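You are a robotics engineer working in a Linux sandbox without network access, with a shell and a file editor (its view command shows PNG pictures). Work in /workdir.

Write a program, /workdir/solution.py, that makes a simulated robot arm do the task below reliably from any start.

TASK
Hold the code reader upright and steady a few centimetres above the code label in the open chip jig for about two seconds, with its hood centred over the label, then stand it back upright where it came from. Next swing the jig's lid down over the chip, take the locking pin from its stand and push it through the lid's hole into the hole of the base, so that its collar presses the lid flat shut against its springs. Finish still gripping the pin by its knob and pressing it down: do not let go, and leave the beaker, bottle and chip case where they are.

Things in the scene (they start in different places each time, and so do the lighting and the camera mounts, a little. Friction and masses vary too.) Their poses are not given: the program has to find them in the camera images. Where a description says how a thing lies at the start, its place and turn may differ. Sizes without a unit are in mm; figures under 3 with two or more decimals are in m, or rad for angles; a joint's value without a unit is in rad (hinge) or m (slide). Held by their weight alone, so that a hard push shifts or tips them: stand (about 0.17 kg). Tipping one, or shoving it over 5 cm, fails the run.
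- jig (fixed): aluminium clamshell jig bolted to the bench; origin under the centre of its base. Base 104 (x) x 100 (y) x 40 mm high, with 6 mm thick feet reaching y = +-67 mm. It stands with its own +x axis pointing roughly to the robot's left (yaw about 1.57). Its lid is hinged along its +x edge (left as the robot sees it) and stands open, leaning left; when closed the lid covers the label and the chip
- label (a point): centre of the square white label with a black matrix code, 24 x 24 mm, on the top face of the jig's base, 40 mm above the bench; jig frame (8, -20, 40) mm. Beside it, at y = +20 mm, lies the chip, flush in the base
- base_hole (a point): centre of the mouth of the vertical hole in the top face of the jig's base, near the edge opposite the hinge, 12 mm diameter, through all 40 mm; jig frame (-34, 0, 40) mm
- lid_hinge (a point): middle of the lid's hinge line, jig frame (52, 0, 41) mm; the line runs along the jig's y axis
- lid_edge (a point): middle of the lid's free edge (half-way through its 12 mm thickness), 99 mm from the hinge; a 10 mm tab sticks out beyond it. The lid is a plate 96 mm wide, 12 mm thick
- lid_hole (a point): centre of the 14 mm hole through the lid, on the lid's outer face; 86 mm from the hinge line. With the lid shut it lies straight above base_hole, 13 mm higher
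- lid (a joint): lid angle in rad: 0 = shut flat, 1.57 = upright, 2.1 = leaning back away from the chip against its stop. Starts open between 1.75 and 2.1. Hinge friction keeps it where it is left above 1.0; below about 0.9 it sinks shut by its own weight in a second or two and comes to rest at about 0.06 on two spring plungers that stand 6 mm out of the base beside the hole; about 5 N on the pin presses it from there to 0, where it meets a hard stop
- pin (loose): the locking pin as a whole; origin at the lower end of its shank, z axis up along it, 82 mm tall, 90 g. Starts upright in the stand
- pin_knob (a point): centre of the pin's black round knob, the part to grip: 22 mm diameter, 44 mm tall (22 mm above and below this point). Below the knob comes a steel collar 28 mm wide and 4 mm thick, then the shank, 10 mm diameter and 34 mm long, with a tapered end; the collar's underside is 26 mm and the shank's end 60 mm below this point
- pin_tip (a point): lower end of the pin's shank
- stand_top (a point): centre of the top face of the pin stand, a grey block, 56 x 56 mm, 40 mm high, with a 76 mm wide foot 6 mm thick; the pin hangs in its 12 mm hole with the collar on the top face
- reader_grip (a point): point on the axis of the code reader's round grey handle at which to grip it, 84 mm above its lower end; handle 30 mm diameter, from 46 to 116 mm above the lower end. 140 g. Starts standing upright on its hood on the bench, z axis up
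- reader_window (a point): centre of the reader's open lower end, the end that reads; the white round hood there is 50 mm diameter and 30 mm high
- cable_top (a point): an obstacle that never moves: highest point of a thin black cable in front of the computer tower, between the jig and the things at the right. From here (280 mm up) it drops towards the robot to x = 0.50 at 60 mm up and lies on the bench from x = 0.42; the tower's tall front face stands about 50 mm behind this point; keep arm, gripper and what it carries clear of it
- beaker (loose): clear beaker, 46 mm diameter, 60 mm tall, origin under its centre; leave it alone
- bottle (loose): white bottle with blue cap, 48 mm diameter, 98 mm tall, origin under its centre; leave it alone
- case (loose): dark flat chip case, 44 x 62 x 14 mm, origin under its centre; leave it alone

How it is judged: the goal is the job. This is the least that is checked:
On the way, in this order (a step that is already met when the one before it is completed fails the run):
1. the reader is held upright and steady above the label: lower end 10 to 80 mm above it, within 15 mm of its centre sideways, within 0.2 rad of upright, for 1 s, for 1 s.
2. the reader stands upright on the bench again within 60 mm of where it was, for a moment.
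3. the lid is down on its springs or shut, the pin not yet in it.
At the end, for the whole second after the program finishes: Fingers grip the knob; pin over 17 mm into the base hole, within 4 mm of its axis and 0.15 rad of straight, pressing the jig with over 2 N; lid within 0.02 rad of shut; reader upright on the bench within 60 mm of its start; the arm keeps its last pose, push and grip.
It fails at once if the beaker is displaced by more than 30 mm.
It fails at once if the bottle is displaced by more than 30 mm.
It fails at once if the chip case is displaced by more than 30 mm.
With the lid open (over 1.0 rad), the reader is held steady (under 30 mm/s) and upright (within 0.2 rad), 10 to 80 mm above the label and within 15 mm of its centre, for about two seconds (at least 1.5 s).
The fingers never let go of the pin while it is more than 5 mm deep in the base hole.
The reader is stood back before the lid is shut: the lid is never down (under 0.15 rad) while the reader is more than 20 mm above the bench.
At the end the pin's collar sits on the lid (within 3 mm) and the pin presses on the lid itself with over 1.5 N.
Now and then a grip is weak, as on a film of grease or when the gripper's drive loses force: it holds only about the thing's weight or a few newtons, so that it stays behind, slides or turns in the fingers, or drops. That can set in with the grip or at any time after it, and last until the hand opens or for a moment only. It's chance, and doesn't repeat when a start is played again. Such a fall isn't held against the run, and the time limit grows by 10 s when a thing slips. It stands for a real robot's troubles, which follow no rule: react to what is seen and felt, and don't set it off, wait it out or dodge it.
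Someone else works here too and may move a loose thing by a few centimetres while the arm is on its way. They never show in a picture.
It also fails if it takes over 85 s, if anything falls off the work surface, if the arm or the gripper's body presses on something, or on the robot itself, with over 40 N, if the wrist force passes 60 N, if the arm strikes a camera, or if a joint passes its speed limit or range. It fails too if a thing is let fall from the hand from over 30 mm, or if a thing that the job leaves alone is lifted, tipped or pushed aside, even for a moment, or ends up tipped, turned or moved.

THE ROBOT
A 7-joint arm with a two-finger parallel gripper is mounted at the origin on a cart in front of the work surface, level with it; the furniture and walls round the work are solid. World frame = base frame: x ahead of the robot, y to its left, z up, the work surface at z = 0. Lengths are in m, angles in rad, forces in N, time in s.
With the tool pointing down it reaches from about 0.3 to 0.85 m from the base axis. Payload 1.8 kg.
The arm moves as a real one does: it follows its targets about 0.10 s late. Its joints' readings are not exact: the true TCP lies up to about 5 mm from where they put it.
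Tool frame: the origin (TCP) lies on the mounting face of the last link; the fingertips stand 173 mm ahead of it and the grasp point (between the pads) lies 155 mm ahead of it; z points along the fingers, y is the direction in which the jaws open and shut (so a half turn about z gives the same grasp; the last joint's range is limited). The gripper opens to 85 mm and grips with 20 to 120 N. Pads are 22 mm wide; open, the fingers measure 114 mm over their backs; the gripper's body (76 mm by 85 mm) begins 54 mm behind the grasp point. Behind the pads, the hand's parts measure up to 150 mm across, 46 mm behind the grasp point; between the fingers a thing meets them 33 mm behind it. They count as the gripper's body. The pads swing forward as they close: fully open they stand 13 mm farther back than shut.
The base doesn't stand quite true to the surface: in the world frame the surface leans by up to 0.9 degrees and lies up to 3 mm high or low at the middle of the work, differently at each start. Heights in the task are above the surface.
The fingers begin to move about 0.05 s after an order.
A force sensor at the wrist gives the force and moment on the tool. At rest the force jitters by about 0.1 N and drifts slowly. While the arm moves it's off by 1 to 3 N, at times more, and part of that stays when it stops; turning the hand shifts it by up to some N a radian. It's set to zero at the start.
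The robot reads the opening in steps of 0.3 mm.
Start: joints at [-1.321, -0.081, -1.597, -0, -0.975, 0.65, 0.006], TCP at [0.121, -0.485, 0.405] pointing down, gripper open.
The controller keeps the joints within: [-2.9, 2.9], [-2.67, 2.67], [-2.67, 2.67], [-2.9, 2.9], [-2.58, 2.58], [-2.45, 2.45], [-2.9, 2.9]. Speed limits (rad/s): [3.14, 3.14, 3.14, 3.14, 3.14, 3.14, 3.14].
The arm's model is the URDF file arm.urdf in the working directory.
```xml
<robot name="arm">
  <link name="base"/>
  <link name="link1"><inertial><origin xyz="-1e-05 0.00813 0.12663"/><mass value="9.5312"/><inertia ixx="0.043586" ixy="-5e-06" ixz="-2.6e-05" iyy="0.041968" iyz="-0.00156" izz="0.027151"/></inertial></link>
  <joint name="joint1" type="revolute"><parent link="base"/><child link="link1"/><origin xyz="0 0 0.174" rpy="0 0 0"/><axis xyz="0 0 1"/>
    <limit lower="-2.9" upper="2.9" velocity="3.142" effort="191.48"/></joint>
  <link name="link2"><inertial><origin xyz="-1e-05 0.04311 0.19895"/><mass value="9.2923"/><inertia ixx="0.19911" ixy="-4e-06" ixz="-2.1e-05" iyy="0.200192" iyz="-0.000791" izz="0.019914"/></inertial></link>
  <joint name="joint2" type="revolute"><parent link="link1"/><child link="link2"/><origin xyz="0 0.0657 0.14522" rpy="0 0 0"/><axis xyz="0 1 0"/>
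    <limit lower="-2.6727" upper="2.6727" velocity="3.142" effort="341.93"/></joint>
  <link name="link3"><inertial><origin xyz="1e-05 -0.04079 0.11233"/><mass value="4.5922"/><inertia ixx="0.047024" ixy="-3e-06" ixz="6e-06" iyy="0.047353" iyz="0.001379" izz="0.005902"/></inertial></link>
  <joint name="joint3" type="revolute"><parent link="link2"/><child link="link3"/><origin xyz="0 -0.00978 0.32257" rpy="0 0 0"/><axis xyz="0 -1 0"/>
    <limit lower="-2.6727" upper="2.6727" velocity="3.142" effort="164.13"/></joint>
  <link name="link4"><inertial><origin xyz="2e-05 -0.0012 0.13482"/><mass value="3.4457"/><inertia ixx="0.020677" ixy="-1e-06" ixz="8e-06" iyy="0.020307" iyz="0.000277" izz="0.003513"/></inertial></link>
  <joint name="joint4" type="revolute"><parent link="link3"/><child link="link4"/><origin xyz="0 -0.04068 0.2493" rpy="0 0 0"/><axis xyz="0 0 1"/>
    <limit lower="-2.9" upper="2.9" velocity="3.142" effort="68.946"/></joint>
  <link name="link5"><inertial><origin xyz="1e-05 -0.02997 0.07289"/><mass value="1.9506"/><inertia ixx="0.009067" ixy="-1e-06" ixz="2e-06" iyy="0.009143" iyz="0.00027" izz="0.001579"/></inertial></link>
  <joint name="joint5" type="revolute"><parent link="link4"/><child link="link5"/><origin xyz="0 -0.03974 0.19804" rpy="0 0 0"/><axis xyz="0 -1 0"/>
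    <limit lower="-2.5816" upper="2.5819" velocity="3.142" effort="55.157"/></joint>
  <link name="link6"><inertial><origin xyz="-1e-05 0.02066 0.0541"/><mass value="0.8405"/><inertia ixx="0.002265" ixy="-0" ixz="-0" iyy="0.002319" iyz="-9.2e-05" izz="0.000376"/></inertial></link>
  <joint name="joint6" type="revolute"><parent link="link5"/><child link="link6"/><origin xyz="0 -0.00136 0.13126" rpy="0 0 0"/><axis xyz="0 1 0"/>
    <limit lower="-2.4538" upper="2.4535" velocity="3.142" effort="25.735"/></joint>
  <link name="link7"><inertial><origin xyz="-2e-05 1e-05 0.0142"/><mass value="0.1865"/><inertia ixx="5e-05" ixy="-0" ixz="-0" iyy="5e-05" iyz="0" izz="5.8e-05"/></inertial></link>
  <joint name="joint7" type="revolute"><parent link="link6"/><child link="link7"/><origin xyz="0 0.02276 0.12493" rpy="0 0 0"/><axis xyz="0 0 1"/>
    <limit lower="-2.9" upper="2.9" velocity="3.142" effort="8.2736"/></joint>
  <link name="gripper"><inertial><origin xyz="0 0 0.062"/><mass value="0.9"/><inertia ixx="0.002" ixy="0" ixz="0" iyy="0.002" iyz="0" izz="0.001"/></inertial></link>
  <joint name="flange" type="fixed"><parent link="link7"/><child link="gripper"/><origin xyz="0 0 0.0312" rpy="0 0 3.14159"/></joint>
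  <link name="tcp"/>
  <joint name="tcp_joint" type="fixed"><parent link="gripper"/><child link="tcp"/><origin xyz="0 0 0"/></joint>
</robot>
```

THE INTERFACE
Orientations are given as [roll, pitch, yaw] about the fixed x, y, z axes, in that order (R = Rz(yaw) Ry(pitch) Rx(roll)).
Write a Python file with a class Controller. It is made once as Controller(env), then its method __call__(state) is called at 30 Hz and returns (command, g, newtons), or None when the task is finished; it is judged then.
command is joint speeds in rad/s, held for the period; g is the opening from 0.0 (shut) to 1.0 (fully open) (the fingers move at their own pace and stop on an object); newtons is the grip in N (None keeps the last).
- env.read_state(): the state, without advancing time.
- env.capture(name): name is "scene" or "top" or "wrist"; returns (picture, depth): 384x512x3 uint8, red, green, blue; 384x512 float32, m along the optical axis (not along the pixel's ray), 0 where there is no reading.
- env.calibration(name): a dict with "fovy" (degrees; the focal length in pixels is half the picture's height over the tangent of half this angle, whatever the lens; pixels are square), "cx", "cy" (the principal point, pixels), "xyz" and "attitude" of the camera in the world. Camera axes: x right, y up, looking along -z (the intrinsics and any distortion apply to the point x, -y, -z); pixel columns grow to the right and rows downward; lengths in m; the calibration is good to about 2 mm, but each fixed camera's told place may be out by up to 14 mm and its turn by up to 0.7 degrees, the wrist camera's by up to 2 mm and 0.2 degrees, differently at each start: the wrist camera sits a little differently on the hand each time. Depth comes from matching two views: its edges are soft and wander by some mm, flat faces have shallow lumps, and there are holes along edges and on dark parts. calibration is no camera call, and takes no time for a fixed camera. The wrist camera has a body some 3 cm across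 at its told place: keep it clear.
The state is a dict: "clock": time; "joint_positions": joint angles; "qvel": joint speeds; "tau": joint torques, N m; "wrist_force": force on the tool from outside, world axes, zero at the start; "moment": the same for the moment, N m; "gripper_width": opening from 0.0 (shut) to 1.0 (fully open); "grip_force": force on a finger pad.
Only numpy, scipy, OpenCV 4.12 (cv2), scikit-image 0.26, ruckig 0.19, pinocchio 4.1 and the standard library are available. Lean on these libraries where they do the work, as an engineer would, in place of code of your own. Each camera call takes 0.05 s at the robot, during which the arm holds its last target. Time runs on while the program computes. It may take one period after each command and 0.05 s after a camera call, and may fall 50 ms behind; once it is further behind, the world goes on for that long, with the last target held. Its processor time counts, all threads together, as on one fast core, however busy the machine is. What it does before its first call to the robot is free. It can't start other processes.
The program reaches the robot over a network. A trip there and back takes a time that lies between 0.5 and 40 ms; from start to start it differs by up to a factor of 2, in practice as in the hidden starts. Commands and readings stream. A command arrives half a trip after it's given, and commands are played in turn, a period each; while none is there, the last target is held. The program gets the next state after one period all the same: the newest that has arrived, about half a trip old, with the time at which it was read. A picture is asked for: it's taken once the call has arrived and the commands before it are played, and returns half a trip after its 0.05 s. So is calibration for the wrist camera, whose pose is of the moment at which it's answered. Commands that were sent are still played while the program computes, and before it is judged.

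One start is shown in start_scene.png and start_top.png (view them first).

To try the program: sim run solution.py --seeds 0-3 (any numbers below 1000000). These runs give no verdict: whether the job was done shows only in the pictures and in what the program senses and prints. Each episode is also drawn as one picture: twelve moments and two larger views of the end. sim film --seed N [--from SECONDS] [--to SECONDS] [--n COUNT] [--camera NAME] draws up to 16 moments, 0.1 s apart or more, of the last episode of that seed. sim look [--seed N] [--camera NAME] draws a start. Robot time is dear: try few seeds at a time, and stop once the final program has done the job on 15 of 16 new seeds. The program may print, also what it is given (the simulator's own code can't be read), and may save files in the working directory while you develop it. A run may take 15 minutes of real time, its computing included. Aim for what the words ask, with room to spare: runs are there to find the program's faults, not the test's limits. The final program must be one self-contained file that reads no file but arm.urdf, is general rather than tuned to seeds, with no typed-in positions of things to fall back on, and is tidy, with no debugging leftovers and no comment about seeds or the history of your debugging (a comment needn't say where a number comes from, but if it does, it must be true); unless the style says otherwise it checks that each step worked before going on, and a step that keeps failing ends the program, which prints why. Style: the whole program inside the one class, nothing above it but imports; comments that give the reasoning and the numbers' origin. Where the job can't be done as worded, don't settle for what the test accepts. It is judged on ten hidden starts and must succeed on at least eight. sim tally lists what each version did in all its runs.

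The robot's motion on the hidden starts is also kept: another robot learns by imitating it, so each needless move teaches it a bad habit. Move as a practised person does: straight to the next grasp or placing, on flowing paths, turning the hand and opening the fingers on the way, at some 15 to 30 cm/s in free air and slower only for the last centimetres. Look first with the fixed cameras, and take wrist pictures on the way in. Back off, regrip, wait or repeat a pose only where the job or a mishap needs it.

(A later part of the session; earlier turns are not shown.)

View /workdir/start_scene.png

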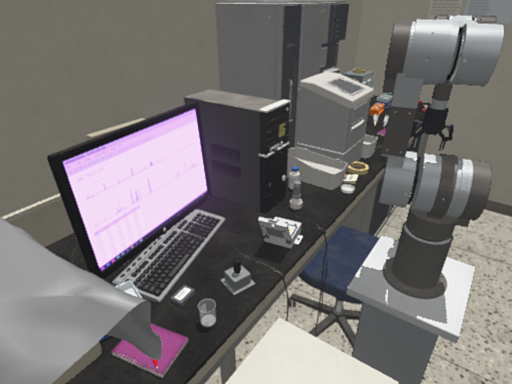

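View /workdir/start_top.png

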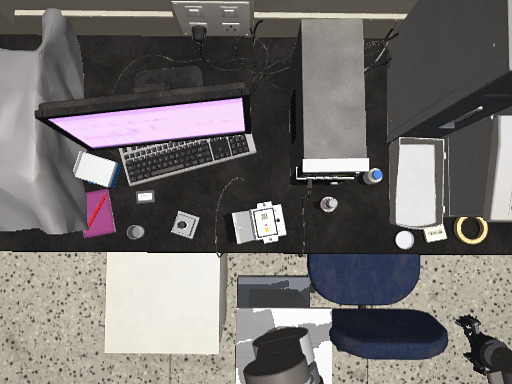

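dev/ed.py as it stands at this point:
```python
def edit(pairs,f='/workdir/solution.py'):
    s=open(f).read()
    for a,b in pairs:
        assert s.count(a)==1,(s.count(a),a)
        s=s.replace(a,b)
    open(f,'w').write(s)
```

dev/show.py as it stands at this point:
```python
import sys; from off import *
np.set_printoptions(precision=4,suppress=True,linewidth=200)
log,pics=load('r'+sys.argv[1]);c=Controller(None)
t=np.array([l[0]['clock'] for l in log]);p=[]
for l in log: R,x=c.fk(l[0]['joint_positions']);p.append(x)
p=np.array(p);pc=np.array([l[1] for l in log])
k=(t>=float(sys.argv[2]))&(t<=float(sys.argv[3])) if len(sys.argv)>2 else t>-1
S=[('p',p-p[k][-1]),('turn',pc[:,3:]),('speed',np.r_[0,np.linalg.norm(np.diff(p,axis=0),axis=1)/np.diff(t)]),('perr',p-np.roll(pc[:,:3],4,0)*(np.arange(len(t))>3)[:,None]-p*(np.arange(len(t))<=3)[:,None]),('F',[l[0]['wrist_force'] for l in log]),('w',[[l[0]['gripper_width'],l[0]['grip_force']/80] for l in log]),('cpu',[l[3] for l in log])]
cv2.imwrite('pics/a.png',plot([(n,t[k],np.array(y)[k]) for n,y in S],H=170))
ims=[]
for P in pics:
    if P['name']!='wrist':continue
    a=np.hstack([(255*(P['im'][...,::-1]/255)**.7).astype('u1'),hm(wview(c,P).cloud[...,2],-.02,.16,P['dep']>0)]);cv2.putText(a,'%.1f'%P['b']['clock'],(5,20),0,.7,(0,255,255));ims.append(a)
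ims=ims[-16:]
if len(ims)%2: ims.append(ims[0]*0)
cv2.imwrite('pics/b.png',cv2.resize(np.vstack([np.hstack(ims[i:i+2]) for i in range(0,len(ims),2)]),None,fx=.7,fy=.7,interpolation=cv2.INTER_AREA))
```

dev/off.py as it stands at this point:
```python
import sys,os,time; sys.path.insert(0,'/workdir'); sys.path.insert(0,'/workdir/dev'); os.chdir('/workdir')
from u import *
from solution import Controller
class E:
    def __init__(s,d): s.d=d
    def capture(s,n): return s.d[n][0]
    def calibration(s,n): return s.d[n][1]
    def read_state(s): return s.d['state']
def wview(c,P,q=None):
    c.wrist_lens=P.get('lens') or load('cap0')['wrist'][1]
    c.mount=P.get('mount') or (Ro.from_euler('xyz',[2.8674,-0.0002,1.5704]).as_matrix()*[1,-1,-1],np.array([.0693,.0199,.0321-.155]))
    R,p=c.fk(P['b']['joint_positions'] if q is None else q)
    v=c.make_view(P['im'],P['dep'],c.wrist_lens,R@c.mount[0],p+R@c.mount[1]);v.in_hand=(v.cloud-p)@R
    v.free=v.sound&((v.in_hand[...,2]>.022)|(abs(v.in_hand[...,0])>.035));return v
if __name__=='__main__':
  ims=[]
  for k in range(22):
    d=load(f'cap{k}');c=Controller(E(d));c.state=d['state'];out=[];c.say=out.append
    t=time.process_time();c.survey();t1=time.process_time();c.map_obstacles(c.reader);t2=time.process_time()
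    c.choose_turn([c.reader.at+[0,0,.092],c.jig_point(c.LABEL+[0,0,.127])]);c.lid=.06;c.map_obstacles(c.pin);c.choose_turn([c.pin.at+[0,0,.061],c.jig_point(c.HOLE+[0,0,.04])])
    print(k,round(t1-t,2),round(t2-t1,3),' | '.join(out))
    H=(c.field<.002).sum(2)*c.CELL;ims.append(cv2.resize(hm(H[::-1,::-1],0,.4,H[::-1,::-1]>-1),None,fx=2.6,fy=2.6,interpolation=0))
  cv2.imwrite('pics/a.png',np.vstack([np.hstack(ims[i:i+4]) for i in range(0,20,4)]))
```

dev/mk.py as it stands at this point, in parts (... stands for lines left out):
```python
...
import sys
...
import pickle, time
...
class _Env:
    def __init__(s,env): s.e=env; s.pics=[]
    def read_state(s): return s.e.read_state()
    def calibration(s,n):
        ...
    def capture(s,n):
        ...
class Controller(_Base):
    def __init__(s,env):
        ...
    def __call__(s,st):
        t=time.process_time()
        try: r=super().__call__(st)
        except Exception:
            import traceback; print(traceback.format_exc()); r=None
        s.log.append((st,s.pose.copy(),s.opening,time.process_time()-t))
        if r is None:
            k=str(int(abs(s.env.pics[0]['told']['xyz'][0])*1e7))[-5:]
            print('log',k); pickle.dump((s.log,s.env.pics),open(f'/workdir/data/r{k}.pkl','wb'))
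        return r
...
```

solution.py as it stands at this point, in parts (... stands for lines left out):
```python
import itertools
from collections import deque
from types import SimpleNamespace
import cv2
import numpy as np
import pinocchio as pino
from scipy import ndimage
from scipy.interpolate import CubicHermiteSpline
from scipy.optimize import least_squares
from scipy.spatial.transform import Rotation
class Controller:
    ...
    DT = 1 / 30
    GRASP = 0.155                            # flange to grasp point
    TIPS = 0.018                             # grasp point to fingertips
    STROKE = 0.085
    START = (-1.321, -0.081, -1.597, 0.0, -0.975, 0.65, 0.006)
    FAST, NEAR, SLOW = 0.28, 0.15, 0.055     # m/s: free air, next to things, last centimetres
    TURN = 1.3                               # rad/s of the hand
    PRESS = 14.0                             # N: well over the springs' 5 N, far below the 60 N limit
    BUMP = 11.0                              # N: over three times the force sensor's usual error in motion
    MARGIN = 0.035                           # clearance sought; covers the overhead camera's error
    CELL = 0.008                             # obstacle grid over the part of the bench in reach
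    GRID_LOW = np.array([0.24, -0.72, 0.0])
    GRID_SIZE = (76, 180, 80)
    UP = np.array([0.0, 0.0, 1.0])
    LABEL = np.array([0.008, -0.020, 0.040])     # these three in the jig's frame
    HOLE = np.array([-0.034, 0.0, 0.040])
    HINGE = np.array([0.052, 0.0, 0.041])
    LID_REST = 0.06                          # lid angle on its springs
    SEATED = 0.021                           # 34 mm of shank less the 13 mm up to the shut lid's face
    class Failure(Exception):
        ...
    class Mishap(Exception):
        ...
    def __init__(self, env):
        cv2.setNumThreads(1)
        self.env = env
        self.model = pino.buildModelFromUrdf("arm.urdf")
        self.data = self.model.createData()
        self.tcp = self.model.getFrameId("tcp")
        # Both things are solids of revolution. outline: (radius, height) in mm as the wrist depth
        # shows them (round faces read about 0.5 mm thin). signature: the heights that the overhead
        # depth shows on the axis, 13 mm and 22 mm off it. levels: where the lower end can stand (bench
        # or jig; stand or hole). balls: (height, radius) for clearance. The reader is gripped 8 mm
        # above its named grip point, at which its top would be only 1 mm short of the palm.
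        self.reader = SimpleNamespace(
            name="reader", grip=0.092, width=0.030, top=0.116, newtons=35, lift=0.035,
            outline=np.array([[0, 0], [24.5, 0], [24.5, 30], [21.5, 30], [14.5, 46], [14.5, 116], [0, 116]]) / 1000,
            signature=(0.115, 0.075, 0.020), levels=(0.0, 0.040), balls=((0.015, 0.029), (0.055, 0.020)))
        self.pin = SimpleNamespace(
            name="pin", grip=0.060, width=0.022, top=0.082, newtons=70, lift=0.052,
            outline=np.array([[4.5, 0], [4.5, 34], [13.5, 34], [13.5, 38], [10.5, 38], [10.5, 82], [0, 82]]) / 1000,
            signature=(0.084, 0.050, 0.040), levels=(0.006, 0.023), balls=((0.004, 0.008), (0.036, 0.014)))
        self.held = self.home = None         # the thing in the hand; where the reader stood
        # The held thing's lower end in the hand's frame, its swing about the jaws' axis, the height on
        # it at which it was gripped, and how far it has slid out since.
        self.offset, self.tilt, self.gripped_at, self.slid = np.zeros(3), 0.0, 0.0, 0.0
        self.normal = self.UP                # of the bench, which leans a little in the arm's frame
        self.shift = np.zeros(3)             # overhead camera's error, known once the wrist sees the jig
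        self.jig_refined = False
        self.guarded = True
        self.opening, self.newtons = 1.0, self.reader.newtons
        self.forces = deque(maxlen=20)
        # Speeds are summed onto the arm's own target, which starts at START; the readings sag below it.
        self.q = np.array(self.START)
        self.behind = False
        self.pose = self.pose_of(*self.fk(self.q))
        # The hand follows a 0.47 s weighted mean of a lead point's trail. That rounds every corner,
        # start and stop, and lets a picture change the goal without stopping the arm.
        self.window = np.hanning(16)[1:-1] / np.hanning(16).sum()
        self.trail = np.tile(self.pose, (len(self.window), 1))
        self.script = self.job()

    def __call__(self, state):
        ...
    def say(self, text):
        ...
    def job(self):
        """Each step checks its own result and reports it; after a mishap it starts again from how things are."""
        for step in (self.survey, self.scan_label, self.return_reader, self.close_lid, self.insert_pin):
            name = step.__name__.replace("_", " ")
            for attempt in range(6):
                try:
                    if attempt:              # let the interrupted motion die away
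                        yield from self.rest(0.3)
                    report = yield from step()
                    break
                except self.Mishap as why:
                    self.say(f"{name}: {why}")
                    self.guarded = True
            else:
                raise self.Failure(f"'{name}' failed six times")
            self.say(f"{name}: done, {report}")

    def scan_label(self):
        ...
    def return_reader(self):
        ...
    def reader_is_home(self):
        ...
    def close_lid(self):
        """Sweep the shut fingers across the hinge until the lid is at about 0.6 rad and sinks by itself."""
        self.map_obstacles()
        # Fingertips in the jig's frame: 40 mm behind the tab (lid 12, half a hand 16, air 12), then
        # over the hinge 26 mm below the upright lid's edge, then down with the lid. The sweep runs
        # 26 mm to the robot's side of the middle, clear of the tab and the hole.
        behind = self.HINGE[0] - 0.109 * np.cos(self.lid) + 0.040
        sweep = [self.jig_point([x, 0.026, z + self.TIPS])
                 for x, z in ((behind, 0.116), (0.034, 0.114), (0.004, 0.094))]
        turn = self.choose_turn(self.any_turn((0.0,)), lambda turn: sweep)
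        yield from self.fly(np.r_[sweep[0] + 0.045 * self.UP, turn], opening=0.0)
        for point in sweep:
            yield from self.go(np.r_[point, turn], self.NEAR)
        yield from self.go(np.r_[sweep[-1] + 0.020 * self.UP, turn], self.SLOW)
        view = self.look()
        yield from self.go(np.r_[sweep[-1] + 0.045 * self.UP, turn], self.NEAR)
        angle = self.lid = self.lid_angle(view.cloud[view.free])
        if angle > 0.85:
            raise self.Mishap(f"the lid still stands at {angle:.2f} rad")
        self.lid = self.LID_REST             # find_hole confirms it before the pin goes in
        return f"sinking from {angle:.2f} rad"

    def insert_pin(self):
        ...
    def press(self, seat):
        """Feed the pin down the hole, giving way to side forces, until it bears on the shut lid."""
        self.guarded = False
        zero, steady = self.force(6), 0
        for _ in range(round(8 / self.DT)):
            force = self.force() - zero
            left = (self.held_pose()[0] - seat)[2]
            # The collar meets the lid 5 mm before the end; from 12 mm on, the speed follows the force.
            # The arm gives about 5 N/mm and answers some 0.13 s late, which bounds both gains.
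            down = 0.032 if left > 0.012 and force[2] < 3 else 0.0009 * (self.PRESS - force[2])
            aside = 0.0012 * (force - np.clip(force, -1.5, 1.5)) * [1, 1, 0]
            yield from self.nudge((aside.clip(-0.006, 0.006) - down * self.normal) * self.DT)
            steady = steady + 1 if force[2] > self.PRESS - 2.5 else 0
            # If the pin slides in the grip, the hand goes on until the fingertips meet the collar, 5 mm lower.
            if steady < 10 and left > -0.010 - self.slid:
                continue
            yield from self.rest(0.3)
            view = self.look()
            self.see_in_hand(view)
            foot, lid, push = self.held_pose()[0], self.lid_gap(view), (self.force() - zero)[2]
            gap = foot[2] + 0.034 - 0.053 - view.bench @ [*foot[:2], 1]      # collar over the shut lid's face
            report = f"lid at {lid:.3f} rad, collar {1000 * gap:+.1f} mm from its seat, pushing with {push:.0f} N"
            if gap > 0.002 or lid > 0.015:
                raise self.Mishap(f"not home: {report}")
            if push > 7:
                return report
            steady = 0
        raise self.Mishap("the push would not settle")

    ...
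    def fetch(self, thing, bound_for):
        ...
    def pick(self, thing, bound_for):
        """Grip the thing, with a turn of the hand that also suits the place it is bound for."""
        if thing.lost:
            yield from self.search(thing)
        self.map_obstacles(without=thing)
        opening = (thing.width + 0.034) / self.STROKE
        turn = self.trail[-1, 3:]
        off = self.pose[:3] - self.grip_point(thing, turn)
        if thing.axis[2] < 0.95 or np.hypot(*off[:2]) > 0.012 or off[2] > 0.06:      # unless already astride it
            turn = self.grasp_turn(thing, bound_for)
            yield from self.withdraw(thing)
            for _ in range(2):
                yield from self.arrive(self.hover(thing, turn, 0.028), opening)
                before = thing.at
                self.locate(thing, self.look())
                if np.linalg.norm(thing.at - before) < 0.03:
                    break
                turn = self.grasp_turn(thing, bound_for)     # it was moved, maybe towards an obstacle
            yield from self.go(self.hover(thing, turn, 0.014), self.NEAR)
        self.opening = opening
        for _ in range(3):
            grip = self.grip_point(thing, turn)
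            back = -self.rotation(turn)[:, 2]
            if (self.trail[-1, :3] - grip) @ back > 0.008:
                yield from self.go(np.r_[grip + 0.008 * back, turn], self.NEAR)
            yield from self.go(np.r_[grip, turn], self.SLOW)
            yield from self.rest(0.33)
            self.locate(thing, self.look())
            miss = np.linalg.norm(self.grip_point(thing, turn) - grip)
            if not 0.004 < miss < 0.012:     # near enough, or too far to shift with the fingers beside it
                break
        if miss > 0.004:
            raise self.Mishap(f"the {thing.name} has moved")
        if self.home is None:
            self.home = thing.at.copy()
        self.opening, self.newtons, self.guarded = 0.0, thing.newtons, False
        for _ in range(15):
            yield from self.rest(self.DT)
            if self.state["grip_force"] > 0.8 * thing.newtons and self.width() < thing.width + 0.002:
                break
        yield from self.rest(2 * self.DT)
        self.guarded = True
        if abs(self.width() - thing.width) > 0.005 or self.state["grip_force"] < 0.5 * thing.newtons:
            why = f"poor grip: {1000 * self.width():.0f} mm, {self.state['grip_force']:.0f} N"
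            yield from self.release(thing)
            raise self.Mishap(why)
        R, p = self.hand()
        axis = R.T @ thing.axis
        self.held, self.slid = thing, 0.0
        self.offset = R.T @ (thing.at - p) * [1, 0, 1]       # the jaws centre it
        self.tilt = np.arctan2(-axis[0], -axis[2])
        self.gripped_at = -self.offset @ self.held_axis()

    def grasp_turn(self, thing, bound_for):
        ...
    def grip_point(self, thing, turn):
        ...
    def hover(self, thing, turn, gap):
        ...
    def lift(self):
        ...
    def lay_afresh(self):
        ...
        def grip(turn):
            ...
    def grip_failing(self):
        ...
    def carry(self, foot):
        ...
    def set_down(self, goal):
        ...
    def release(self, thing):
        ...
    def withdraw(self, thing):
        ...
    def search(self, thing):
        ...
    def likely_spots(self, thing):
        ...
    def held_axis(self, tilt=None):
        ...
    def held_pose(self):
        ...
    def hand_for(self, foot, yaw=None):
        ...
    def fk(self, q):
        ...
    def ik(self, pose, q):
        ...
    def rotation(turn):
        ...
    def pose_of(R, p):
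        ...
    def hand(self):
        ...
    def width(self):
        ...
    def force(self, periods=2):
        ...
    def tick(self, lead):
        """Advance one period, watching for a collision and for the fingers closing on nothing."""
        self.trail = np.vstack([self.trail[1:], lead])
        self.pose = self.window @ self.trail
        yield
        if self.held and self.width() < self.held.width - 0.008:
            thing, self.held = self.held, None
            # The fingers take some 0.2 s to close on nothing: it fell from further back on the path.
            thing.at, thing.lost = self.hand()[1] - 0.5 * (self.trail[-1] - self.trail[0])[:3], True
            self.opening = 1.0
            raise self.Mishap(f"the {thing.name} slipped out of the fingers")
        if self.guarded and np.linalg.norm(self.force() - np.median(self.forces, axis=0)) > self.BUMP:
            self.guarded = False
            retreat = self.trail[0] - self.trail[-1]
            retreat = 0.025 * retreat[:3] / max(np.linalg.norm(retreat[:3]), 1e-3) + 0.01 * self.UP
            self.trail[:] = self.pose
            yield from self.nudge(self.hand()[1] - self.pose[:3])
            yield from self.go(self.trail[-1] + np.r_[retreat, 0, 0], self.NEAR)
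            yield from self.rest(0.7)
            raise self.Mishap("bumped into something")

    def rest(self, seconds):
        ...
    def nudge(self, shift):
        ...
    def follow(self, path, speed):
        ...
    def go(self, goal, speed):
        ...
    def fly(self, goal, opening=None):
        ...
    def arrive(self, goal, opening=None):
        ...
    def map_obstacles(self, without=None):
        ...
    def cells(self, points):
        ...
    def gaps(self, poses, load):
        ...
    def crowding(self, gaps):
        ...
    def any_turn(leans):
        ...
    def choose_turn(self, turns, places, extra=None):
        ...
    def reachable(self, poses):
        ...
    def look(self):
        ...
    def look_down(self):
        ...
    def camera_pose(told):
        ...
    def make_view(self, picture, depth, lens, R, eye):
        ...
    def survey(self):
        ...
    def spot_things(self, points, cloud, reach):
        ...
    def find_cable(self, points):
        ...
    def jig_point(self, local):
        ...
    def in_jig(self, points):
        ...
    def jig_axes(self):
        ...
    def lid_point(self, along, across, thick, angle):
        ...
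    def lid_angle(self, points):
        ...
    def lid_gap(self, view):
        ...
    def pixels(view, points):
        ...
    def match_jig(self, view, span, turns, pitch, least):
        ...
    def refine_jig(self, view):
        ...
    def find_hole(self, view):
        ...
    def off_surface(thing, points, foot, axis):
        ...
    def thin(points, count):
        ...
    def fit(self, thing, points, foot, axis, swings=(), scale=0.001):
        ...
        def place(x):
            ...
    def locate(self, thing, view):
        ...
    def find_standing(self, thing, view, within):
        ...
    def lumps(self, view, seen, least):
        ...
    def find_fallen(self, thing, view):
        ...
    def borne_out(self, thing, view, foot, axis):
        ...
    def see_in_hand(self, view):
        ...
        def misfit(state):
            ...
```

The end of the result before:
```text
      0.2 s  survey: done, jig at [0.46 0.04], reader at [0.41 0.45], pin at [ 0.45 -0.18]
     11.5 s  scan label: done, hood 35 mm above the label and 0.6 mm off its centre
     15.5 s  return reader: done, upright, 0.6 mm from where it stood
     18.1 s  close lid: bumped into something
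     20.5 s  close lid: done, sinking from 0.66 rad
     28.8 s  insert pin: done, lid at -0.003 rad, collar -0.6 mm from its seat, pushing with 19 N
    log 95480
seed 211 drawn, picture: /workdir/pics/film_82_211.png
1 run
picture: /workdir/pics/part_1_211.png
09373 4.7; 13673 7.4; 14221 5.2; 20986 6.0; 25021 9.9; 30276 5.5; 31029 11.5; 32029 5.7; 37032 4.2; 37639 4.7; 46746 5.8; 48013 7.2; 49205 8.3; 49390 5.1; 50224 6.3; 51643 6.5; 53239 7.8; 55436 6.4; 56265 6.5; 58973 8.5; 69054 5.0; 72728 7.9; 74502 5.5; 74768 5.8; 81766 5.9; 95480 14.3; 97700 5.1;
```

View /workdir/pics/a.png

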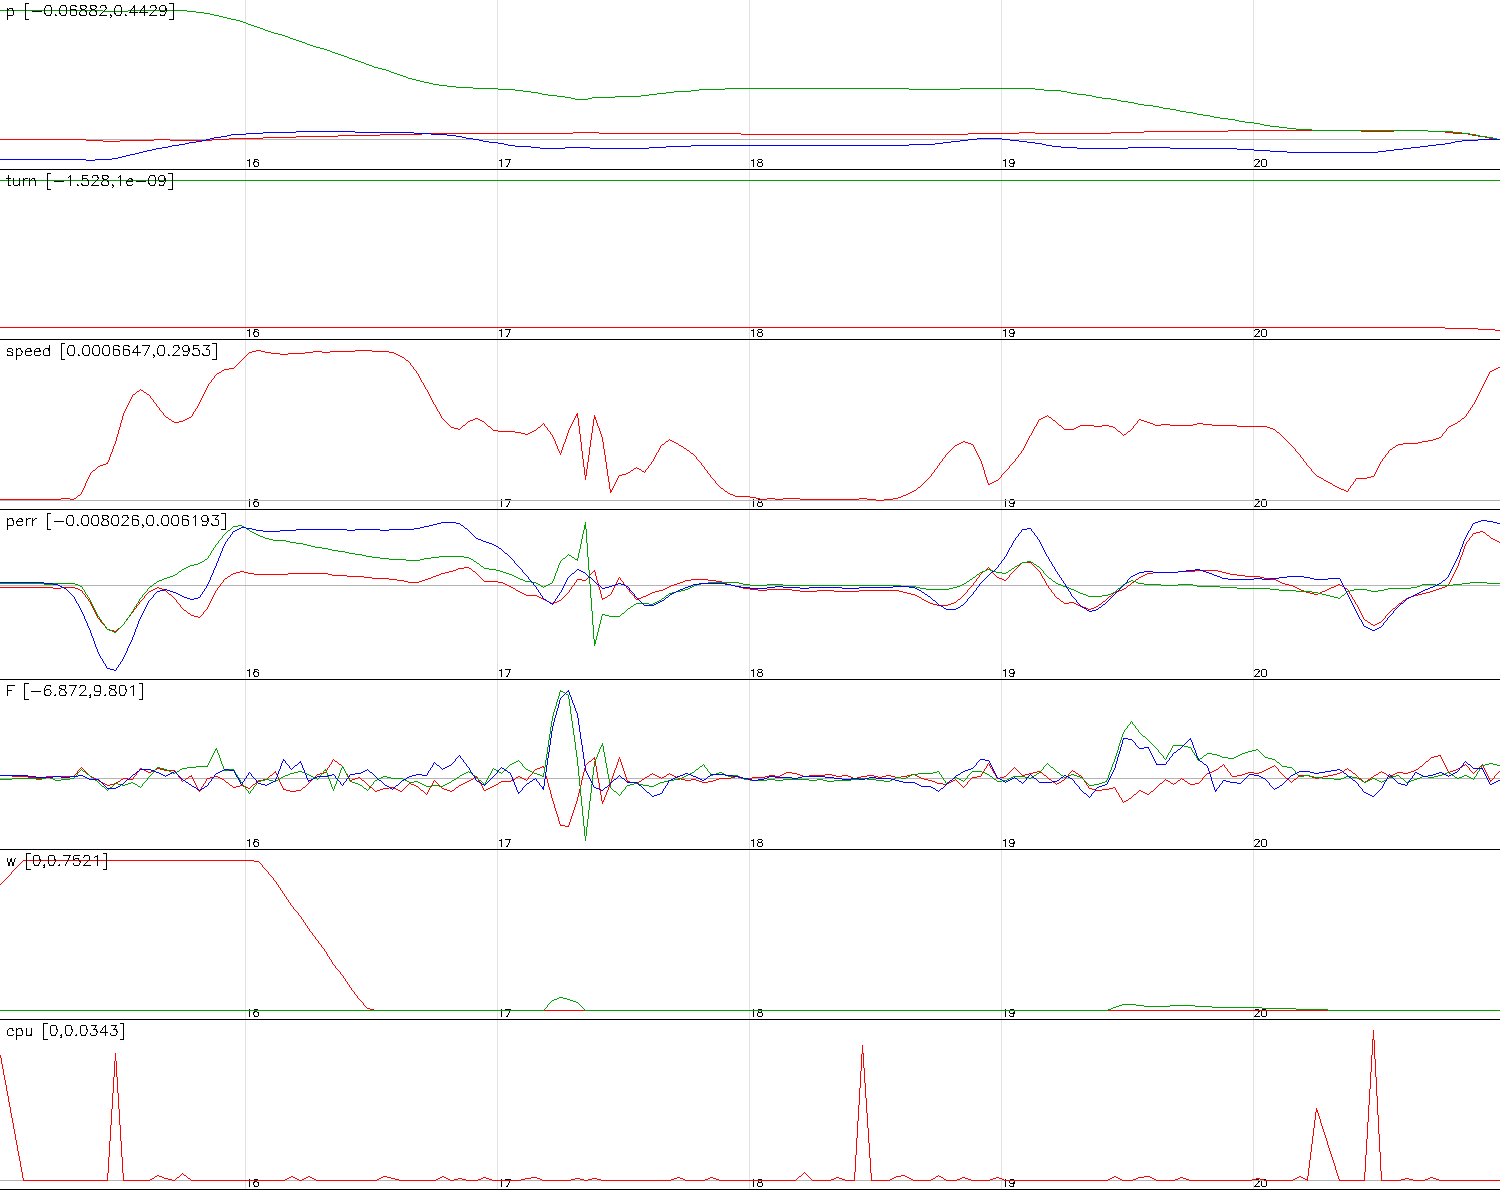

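```bash
cd /workdir; python3 - <<'E'
import sys;sys.path.insert(0,'dev')
from ed import edit
s=open('solution.py').read()
def span(a,b): i=s.index(a);return s[i:s.index(b,i)]
edit([
(span("        # Fingertips in the jig's frame","        turn = self.choose_turn(self.any_turn((0.0,)), lambda turn: sweep)"),
'''        # Fingertips in the jig's frame. They start 18 mm below the lid's outer edge and 29 mm behind it (half
        # a hand and some air), rise with the edge so that it does not rub, and follow the lid's face down.
        # The sweep runs 26 mm to one side, clear of the tab and the hole: the robot's, unless the reader is there.
        x, _, z = self.lid_point(0.099, 0.0, 0.012, self.lid)
        arc = [(x + 0.029, z - 0.018), (x + 0.014, z - 0.018), (0.074, 0.123), (0.034, 0.116), (0.004, 0.094)]
        arc = arc[:2] + [point for point in arc[2:] if point[0] < x + 0.014]
        side = 0.026 if np.hypot(*(self.in_jig(self.reader.at)[:2] - [arc[0][0], 0.026])) > 0.05 else -0.026
        sweep = [self.jig_point([x, side, z + self.TIPS]) for x, z in arc]
'''),
("sweep[0] + 0.045 * self.UP, turn], opening","sweep[0] + 0.050 * self.UP, turn], opening"),
])
E
cat > dev/lidf.py <<'E'
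import sys,pickle,numpy as np
for k in sys.argv[1:]:
    log,_=pickle.load(open(f'/workdir/data/r{k}.pkl','rb'));F=np.array([l[0]['wrist_force'] for l in log]);w=np.array([l[0]['gripper_width'] for l in log])
    i=np.flatnonzero(w<.03);print(k,'peak lid force',round(np.linalg.norm(F[i]-np.median(F[i],0),axis=1).max(),1))
E
python3 dev/mk.py; for s in 211 4 12 14; do sim run dev/run.py --seeds $s; done > dev/out.txt; grep "^seed.*ran\|lid:\|insert" dev/out.txt; python3 dev/lidf.py $(awk '/ log /{print $2}' dev/out.txt); python3 dev/show.py 95480
```

View /workdir/pics/a.png

```text
seed 211: ran (30.31 s, 0.28 s of it while the program computed)
     18.3 s  close lid: bumped into something
     20.7 s  close lid: done, sinking from 0.66 rad
     28.9 s  insert pin: done, lid at -0.003 rad, collar -0.5 mm from its seat, pushing with 19 N
seed 4: ran (25.73 s, 0.33 s of it while the program computed)
     15.8 s  close lid: done, sinking from 0.65 rad
     24.4 s  insert pin: done, lid at -0.003 rad, collar -0.5 mm from its seat, pushing with 17 N
seed 12: ran (28.05 s, 0.22 s of it while the program computed)
     15.8 s  close lid: bumped into something
     18.1 s  close lid: done, sinking from 0.65 rad
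     26.7 s  insert pin: done, lid at -0.003 rad, collar -0.5 mm from its seat, pushing with 17 N
seed 14: ran (25.07 s, 0.29 s of it while the program computed)
     15.5 s  close lid: done, sinking from 0.68 rad
     23.7 s  insert pin: done, lid at -0.004 rad, collar -0.5 mm from its seat, pushing with 18 N
95480 peak lid force 14.0
31029 peak lid force 10.9
25021 peak lid force 12.4
53239 peak lid force 7.2
```

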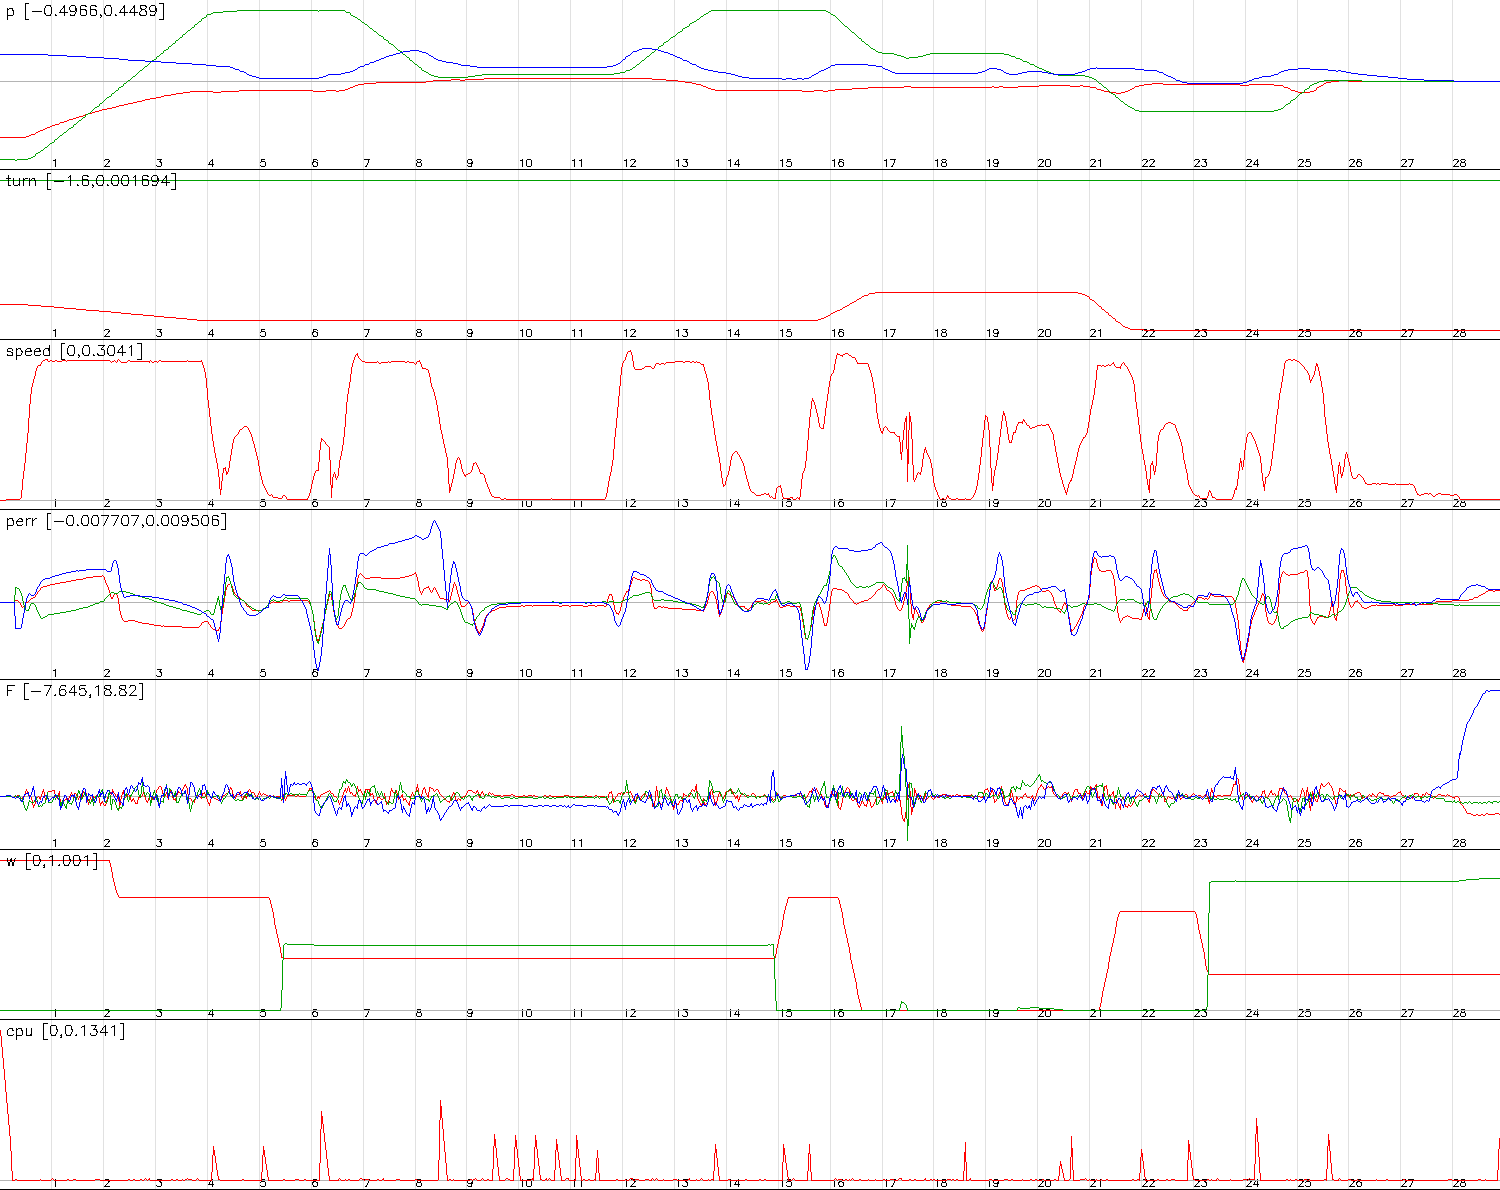

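```bash
cd /workdir; cat > dev/v9.py <<'E'
from off import *
np.set_printoptions(precision=1,suppress=True,linewidth=200)
for k in sys.argv[1:]:
    log,pics=load('r'+k);c=Controller(None);P=pics[-1];c.jig=P['jig'];c.jig_yaw=float(P['jig_yaw'])
    F=np.array([l[0]['wrist_force'] for l in log]);w=np.array([l[0]['gripper_width'] for l in log]);i=np.flatnonzero((w<.03)&(np.linalg.norm(F,axis=1)>6))[0]
    print(k,'yaw mismatch',log[i][1][3]-c.jig_yaw+np.pi)
    for l in log[i-5:i+7]: print('  ',1000*c.in_jig(c.fk(l[0]['joint_positions'])[1]-[0,0,.018]),l[0]['wrist_force']@c.jig_axes())
E
python3 dev/v9.py 95480 31029
```

```text
95480 yaw mismatch 0.29579632679489887
   [139.4  25.2 118.7] [-0.1 -1.  -0.5]
   [137.3  25.7 114.7] [-0.   0.2 -0.7]
   [134.5  26.4 111.4] [ 1.2  0.5 -1. ]
   [131.  27. 109.] [0.3 0.8 0.5]
   [127.1  27.2 107.1] [ 1.  -0.1 -0.7]
   [124.5  27.1 106.4] [12.6  1.5  6.3]
   [121.   26.7 107.7] [9.6 3.1 7.5]
   [116.4  25.8 109.5] [6.9 4.  5.1]
   [111.1  24.6 110.9] [0.2 2.3 4.8]
   [110.4  23.6 111.3] [-7.7 -0.5  0.6]
   [116.2  24.1 110.1] [ 2.  -2.6 -0.1]
   [118.8  28.  108.3] [ 2.6  3.  -0.2]
31029 yaw mismatch 3.1807963267949013
   [138.9  24.5 115.4] [ 0.9 -1.9  1.1]
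   [137.1  25.3 111.5] [ 1.6 -0.2  0.8]
   [134.3  25.7 107.8] [ 2.5 -2.   0.5]
   [130.1  26.9 104.9] [ 0.8 -1.7 -1. ]
   [125.6  28.  103.4] [ 1.1 -0.5 -1.6]
   [123.1  27.7 103.9] [10.8  3.5  2. ]
   [119.8  27.2 106.1] [6.9 5.3 0.8]
   [115.7  25.7 108.5] [4.8 2.3 0.7]
   [111.   24.7 110.7] [4.1 1.1 2.1]
   [106.5  24.5 112.8] [3.6 1.6 2.7]
   [101.7  24.5 114.9] [4.6 0.6 1.2]
   [ 96.7  24.4 116.8] [4.9 0.4 0.7]
```

```bash
cd /workdir; python3 - <<'E'
import sys,re;sys.path.insert(0,'dev')
from ed import edit
edit([
("(x + 0.014, z - 0.018), (0.074","(x + 0.007, z - 0.016), (0.074"),
("if point[0] < x + 0.014]","if point[0] < x + 0.007]"),
('''        for point in sweep:
            yield from self.go(np.r_[point, turn], self.NEAR)
        yield from self.go(np.r_[sweep[-1] + 0.020 * self.UP, turn], self.SLOW)
''','''        yield from self.go(np.r_[sweep[0], turn], self.NEAR)
        self.alarm = 2 * self.BUMP           # this contact is meant; meeting the lid slowly spares it a knock
        yield from self.go(np.r_[sweep[1], turn], self.SLOW)
        for point in sweep[2:]:
            yield from self.go(np.r_[point, turn], self.NEAR)
        yield from self.go(np.r_[sweep[-1] + 0.020 * self.UP, turn], self.SLOW)
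        self.alarm = self.BUMP
'''),
("        self.guarded = True\n        self.opening, self.newtons = 1.0","        self.alarm = self.BUMP               # a sudden force above this is a collision\n        self.opening, self.newtons = 1.0"),
("self.opening, self.newtons, self.guarded = 0.0, thing.newtons, False","self.opening, self.newtons, self.alarm = 0.0, thing.newtons, np.inf"),
("if self.guarded and np.linalg.norm(self.force() - np.median(self.forces, axis=0)) > self.BUMP:","if np.linalg.norm(self.force() - np.median(self.forces, axis=0)) > self.alarm:"),
])
s=open('solution.py').read().replace("self.guarded = True","self.alarm = self.BUMP").replace("self.guarded = False","self.alarm = np.inf");assert 'guarded' not in s;open('solution.py','w').write(s)
E
python3 dev/mk.py; for s in 211 12; do sim run dev/run.py --seeds $s; done > dev/out.txt; grep "^seed.*ran\|lid:\|insert" dev/out.txt; python3 dev/lidf.py $(awk '/ log /{print $2}' dev/out.txt); sed -n '395,680p' solution.py
```

```text
seed 211: ran (28.32 s, 0.33 s of it while the program computed)
     18.7 s  close lid: done, sinking from 0.65 rad
     27.0 s  insert pin: done, lid at -0.003 rad, collar -0.6 mm from its seat, pushing with 20 N
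seed 12: ran (26.2 s, 0.33 s of it while the program computed)
     16.3 s  close lid: done, sinking from 0.64 rad
     24.8 s  insert pin: done, lid at -0.003 rad, collar -0.5 mm from its seat, pushing with 16 N
95480 peak lid force 8.5
25021 peak lid force 7.3
        thing = self.held
        yield from self.go(goal + [0, 0, 0.012, 0, 0], self.NEAR)
        yield from self.go(goal + [0, 0, 0.003, 0, 0], self.SLOW)
        yield from self.rest(0.25)
        zero = self.force(6)
        while (self.force() - zero)[2] < 3 and self.pose[2] > goal[2] - 0.006:
            yield from self.nudge(-0.010 * self.DT * self.UP)
        thing.at, thing.axis = self.held_pose()
        yield from self.release(thing)

    def release(self, thing):
        self.held = None
        self.opening = (thing.width + 0.034) / self.STROKE
        yield from self.rest(0.23)
        self.locate(thing, self.look())

    def withdraw(self, thing):
        """Rise until the fingertips are 20 mm above the thing."""
        top = thing.at[2] + max(thing.top * thing.axis[2], 0.025)
        rise = top + 0.02 + self.TIPS - self.trail[-1, 2]
        if rise > 0:
            yield from self.go(self.trail[-1] + [0, 0, rise, 0, 0], self.NEAR)

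    def search(self, thing):
        """Look for a thing that left the hand: right there, then from above, then wherever the bench has changed."""
        self.opening = 1.0
        self.map_obstacles(without=thing)
        rise = max(0.0, thing.top + 0.06 - self.trail[-1, 2])
        yield from self.go(self.trail[-1] + [0, 0, rise, 0, 0], self.NEAR)
        yield from self.rest(0.4)
        found = self.find_standing(thing, self.look(), 0.2)
        for spot in () if found else self.likely_spots(thing):
            place = np.array([np.clip(spot[0], 0.40, 0.50), spot[1], 0.25])
            yield from self.fly(np.r_[place, self.choose_turn(self.any_turn((0.0, 0.25)), lambda turn: [place])])
            yield from self.rest(0.5)
            view = self.look()
            found = self.find_standing(thing, view, 0.3) or self.find_fallen(thing, view)
            if found:
                break
        if not found:
            raise self.Failure(f"cannot find the {thing.name} again")
        (thing.at, thing.axis), thing.lost = found, False
        self.say(f"found the {thing.name} {'standing' if thing.axis[2] > 0.95 else 'fallen'} at {thing.at.round(3)}")

    def likely_spots(self, thing):
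        last = thing.at[:2]
        yield last
        view = self.look_down()
        view.cloud = view.cloud + self.shift
        spots = [np.median(lump[:, :2], axis=0) for lump in self.lumps(view, view.depth > 0, 25)
                 if np.ptp(lump[:, :2], axis=0).max() < 0.15 and lump[:, 2].max() < thing.top + 0.02]
        spots.sort(key=lambda spot: np.hypot(*(spot - last)))
        yield from (spot for spot in spots[:2] if np.hypot(*(spot - last)) < 0.3)
        yield from (last + [0, 0.13], last - [0, 0.13])      # the arm hides part of the bench from above

    def held_axis(self, tilt=None):
        tilt = self.tilt if tilt is None else tilt
        return np.array([-np.sin(tilt), 0.0, -np.cos(tilt)])

    def held_pose(self):
        R, p = self.hand()
        return p + R @ self.offset, R @ self.held_axis()

    def hand_for(self, foot, yaw=None):
        """Hand pose that has the held thing square to the bench with its lower end at foot."""
        yaw = self.trail[-1, 3] if yaw is None else yaw
        turn = np.array([yaw, self.tilt + self.normal @ [np.cos(yaw), np.sin(yaw), 0]])
        return np.r_[foot - self.rotation(turn) @ self.offset, turn]

    # ------------------------------------------------------------------- motion

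    def fk(self, q):
        """Hand rotation and grasp point."""
        pino.framesForwardKinematics(self.model, self.data, np.asarray(q))
        frame = self.data.oMf[self.tcp]
        return frame.rotation.copy(), frame.translation + self.GRASP * frame.rotation[:, 2]

    def ik(self, pose, q):
        """Newton steps from a nearby q. Joint 6 is parallel to joint 5 and stays put, which makes the answer unique."""
        R, q, free = self.rotation(pose[3:]), q.copy(), [0, 1, 2, 3, 4, 6]
        for _ in range(4):
            J = pino.computeFrameJacobian(self.model, self.data, q, self.tcp, pino.LOCAL_WORLD_ALIGNED)[:, free]
            R_now, p_now = self.fk(q)
            error = np.r_[pose[:3] - p_now - self.GRASP * (R - R_now)[:, 2], pino.log3(R @ R_now.T)]
            q[free] += J.T @ np.linalg.solve(J @ J.T + 1e-5 * np.eye(6), error)
        return q, np.abs(error).max()

    @staticmethod
    def rotation(turn):
        yaw, lean = np.moveaxis(np.asarray(turn), -1, 0)
        cy, sy, cl, sl = np.cos(yaw), np.sin(yaw), np.cos(lean), np.sin(lean)
        rows = [[cy * cl, sy, -cy * sl], [sy * cl, -cy, -sy * sl], [-sl, 0 * cl, -cl]]
        return np.moveaxis(np.array(rows), (0, 1), (-2, -1))

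    @staticmethod
    def pose_of(R, p):
        return np.r_[p, np.arctan2(R[0, 1], -R[1, 1]), np.arctan2(-R[2, 0], -R[2, 2])]

    def hand(self):
        return self.fk(self.state["joint_positions"])

    def width(self):
        return self.state["gripper_width"] * self.STROKE

    def force(self, periods=2):
        return np.mean(list(self.forces)[-periods:], axis=0)

    def tick(self, lead):
        """Advance one period, watching for a collision and for the fingers closing on nothing."""
        self.trail = np.vstack([self.trail[1:], lead])
        self.pose = self.window @ self.trail
        yield
        if self.held and self.width() < self.held.width - 0.008:
            thing, self.held = self.held, None
            # The fingers take some 0.2 s to close on nothing: it fell from further back on the path.
            thing.at, thing.lost = self.hand()[1] - 0.5 * (self.trail[-1] - self.trail[0])[:3], True
            self.opening = 1.0
            raise self.Mishap(f"the {thing.name} slipped out of the fingers")
        if np.linalg.norm(self.force() - np.median(self.forces, axis=0)) > self.alarm:
            self.alarm = np.inf
            retreat = self.trail[0] - self.trail[-1]
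            retreat = 0.025 * retreat[:3] / max(np.linalg.norm(retreat[:3]), 1e-3) + 0.01 * self.UP
            self.trail[:] = self.pose
            yield from self.nudge(self.hand()[1] - self.pose[:3])
            yield from self.go(self.trail[-1] + np.r_[retreat, 0, 0], self.NEAR)
            yield from self.rest(0.7)
            raise self.Mishap("bumped into something")

    def rest(self, seconds):
        for _ in range(round(seconds / self.DT)):
            yield from self.tick(self.trail[-1])

    def nudge(self, shift):
        """Move without the smoothing's delay, for steering by force."""
        self.trail[:, :3] += shift
        yield from self.tick(self.trail[-1])

    def follow(self, path, speed):
        steps = np.diff(path, axis=0)
        times = np.maximum(np.linalg.norm(steps[:, :3], axis=1) / speed,
                           np.linalg.norm(steps[:, 3:], axis=1) / self.TURN)
        times = np.r_[0, np.cumsum(times)]
        for t in np.linspace(0, times[-1], max(1, round(times[-1] / self.DT)) + 1)[1:]:
            yield from self.tick([np.interp(t, times, column) for column in path.T])

    def go(self, goal, speed):
        yield from self.follow(np.array([self.trail[-1], goal]), speed)

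    def fly(self, goal, opening=None):
        """Take the shortest roomy one of 361 cubic arcs, whose ends bow upwards and along x."""
        u = np.linspace(0, 1, 25)[:, None]
        line = self.trail[-1] + (0.3 * u + 0.7 * u ** 2 * (3 - 2 * u)) * (goal - self.trail[-1])
        bows = [(x, up) for x in (0, -0.04, -0.10, 0.08) for up in (0, 0.045, 0.11, 0.19)]
        bows = np.array([[x, 0, up, 0, 0] for x, up in bows + [(0, 0.28), (-0.17, 0), (-0.17, 0.045)]])
        paths = line + 3 * u * (1 - u) * ((1 - u) * bows[:, None, None] + u * bows[None, :, None])
        paths = paths.reshape(-1, *line.shape)
        gaps = self.gaps(paths, self.held)
        steps = np.linalg.norm(np.diff(paths[..., :3], axis=1), axis=2)
        risk = 4 * self.crowding(gaps)
        if self.held:                        # should it slip out, it had better be low and away from the bench's edge
            risk += 15 * np.maximum(0, 0.43 - paths[..., 0]) + 6 * np.maximum(0, paths[..., 2] - self.held.grip - 0.11)
        best = np.argmin((steps * (1 + (risk[:, 1:] + risk[:, :-1]) / 2)).sum(1))
        yield from self.follow(paths[best, :13], self.FAST)
        if opening is not None:              # by now the fingers are clear of what they left
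            self.opening = opening
        yield from self.follow(paths[best, 12:], self.FAST)

    def arrive(self, goal, opening=None):
        """Fly in and sink the last 20 mm slowly: a picture briefly holds the arm, so it is taken at low speed."""
        if np.linalg.norm(goal - self.trail[-1]) > 0.03:
            yield from self.fly(goal + [0, 0, 0.02, 0, 0], opening)
        yield from self.go(goal, self.SLOW)

    # ---------------------------------------------------------------- clearance

    def map_obstacles(self, without=None):
        """Distance field of the overhead height map, with the lid, reader and pin as they are now."""
        points = [self.fixed + self.shift]
        along, across = np.mgrid[0:0.111:0.004, -0.048:0.049:0.004].reshape(2, -1)
        for thick in (0.0, 0.006, 0.012):
            points.append(self.jig_point(self.lid_point(along, across, thick, self.lid)))
        for thing in (self.reader, self.pin):
            if thing is not without and thing is not self.held:
                ring = np.exp(1j * np.linspace(0, 2 * np.pi, 24))
                for radius, height in (*thing.outline, (thing.width / 4, thing.top)):
                    points.append(thing.at + np.c_[radius * ring.real, radius * ring.imag, np.full(24, height)])
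        points = np.vstack(points)
        self.tops = np.zeros(self.GRID_SIZE[:2], np.float32)
        np.maximum.at(self.tops, self.cells(points)[:2], (points[:, 2] - self.shift[2]).astype(np.float32))
        self.tops[[0, -1]] = self.tops[:, [0, -1]] = 0       # what lies off the grid has piled up on its rim
        # Everything is solid below its top, so the nearest obstacle is on a level at or under a cell's own.
        flat = np.array([cv2.distanceTransform(np.uint8(self.tops < (level - 0.5) * self.CELL), cv2.DIST_L2, 5)
                         for level in range(self.GRID_SIZE[2])]).clip(0, 13) ** 2
        field = flat.copy()
        for drop in range(1, 13):
            np.minimum(field[drop:], flat[:-drop] + drop ** 2, out=field[drop:])
        self.field = np.moveaxis(np.sqrt(field) * self.CELL, 0, 2)

    def cells(self, points):
        index = np.round((points - self.GRID_LOW - self.shift) / self.CELL).astype(int)
        return tuple(np.moveaxis(index.clip(0, np.array(self.GRID_SIZE) - 1), -1, 0))

    def gaps(self, poses, load):
        """Clearance of balls that cover the hand, its load and the wrist (sized from depth pictures of the arm)."""
        finger = ((0.032, 0.005, 0.014), (0.046, -0.028, 0.018), (0.054, -0.055, 0.021))
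        balls = [(0, side * y, z, radius) for y, z, radius in finger for side in (-1, 1)]
        balls += [(0, 0, -0.085, 0.043), (0, 0, -0.135, 0.043), (0.069, 0.020, -0.123, 0.024),
                  (0, 0, -0.195, 0.034), (0, 0, -0.245, 0.034)]                  # body, camera, last links
        if load:
            balls += [(*(self.offset + height * self.held_axis()), radius) for height, radius in load.balls]
        balls = np.array(balls)
        R = self.rotation(poses[..., 3:])
        centres = poses[..., None, :3] + np.swapaxes(R @ balls[:, :3].T, -1, -2)
        back = -R[..., 2]                    # joints 6 and 5 follow from the URDF with joint 6 at its start angle
        sixth = poses[..., :3] + 0.311 * back
        left = np.cross(back, sixth * [1, 1, 0])
        left /= np.linalg.norm(left, axis=-1, keepdims=True)
        fifth = sixth + 0.104 * back + 0.080 * np.cross(back, left)
        housings = np.stack([sixth, sixth - 0.055 * left, fifth - 0.03 * left, fifth + 0.04 * left], axis=-2)
        centres = np.concatenate([centres, housings], axis=-2)
        radii = np.r_[balls[:, 3], 0.05, 0.052, 0.062, 0.062]
        own_column = np.hypot(centres[..., 0], centres[..., 1]) - 0.13
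        return np.minimum(self.field[self.cells(centres)], own_column) - radii

    def crowding(self, gaps):
        """A cost that starts at the margin and grows steeply under 15 mm."""
        return (np.maximum(0, 1 - gaps / self.MARGIN) ** 2 + 6 * np.maximum(0, 1 - gaps / 0.015) ** 2).sum(-1)

    @staticmethod
    def any_turn(leans):
        return np.array(list(itertools.product(np.arange(-3.4, 3.41, 0.1), leans)))

    def choose_turn(self, turns, places, extra=None):
        """The reachable turn that leaves most room at places(turn) for the least turning and leaning."""
        poses = np.array([[np.r_[place, turn] for place in places(turn)] for turn in turns])
        gaps = self.gaps(poses, None)
        gaps[..., :2] += 0.03                # the fingertips have to come close to things
        cost = self.crowding(gaps).sum(1) + 0.2 * np.abs(turns[:, 0] - self.trail[-1, 3])
        cost += 0.6 * np.abs(turns[:, 1]) if extra is None else extra
        last_joint = np.arctan2(poses[..., 1], poses[..., 0]) - poses[..., 3]
        for k in np.argsort(cost):
            if np.abs(last_joint[k]).max() < 2.8 and gaps[k].min() > -0.008 and self.reachable(poses[k]):
                return turns[k]
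        raise self.Failure("no turn of the hand fits here")

    def reachable(self, poses):
        q, stops = self.q, [self.pose, *poses]
        for start, end in zip(stops, stops[1:]):
            for pose in np.linspace(start, end, 13)[1:]:
                before, (q, error) = q, self.ik(pose, q)
                near_limit = (np.abs(q) > self.model.upperPositionLimit - 0.15).any()
                if near_limit or error > 1e-3 or np.abs(q - before).max() > 0.7:
                    return False
        return True

    # ------------------------------------------------------------------- seeing

    def look(self):
        """Wrist picture. It shows the start of the call's 0.05 s, so the joints are interpolated to then."""
        states = [self.env.read_state()]
        picture, depth = self.env.capture("wrist")
        states.append(self.env.read_state())
        self.state = states[1]
        joints = CubicHermiteSpline(*([state[key] for state in states] for key in ("clock", "joint_positions", "qvel")))
        R, p = self.fk(joints(self.state["clock"] - 0.053))
        view = self.make_view(picture, depth, self.wrist_lens, R @ self.mount[0], p + R @ self.mount[1])
        view.in_hand = (view.cloud - p) @ R
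        view.free = view.sound & ((view.in_hand[..., 2] > self.TIPS + 0.004) | (np.abs(view.in_hand[..., 0]) > 0.035))
        return view

    def look_down(self):
        """Overhead picture. The black knob is only 8 pixels wide, so holes in the depth are filled from their rims."""
        picture, depth = self.env.capture("top")
        lens = self.env.calibration("top")
        distance, nearest = ndimage.distance_transform_edt(depth == 0, return_indices=True)
        view = self.make_view(picture, depth[tuple(nearest)] * (distance < 5), lens, *self.camera_pose(lens))
        view.sound &= depth > 0
        return view

    @staticmethod
    def camera_pose(told):
        """Axes (right, down, ahead) and place."""
        return Rotation.from_euler("xyz", told["attitude"]).as_matrix() * [1, -1, -1], np.array(told["xyz"])

    def make_view(self, picture, depth, lens, R, eye):
        view = SimpleNamespace(grey=picture.max(2), depth=depth, R=R, eye=eye,
```

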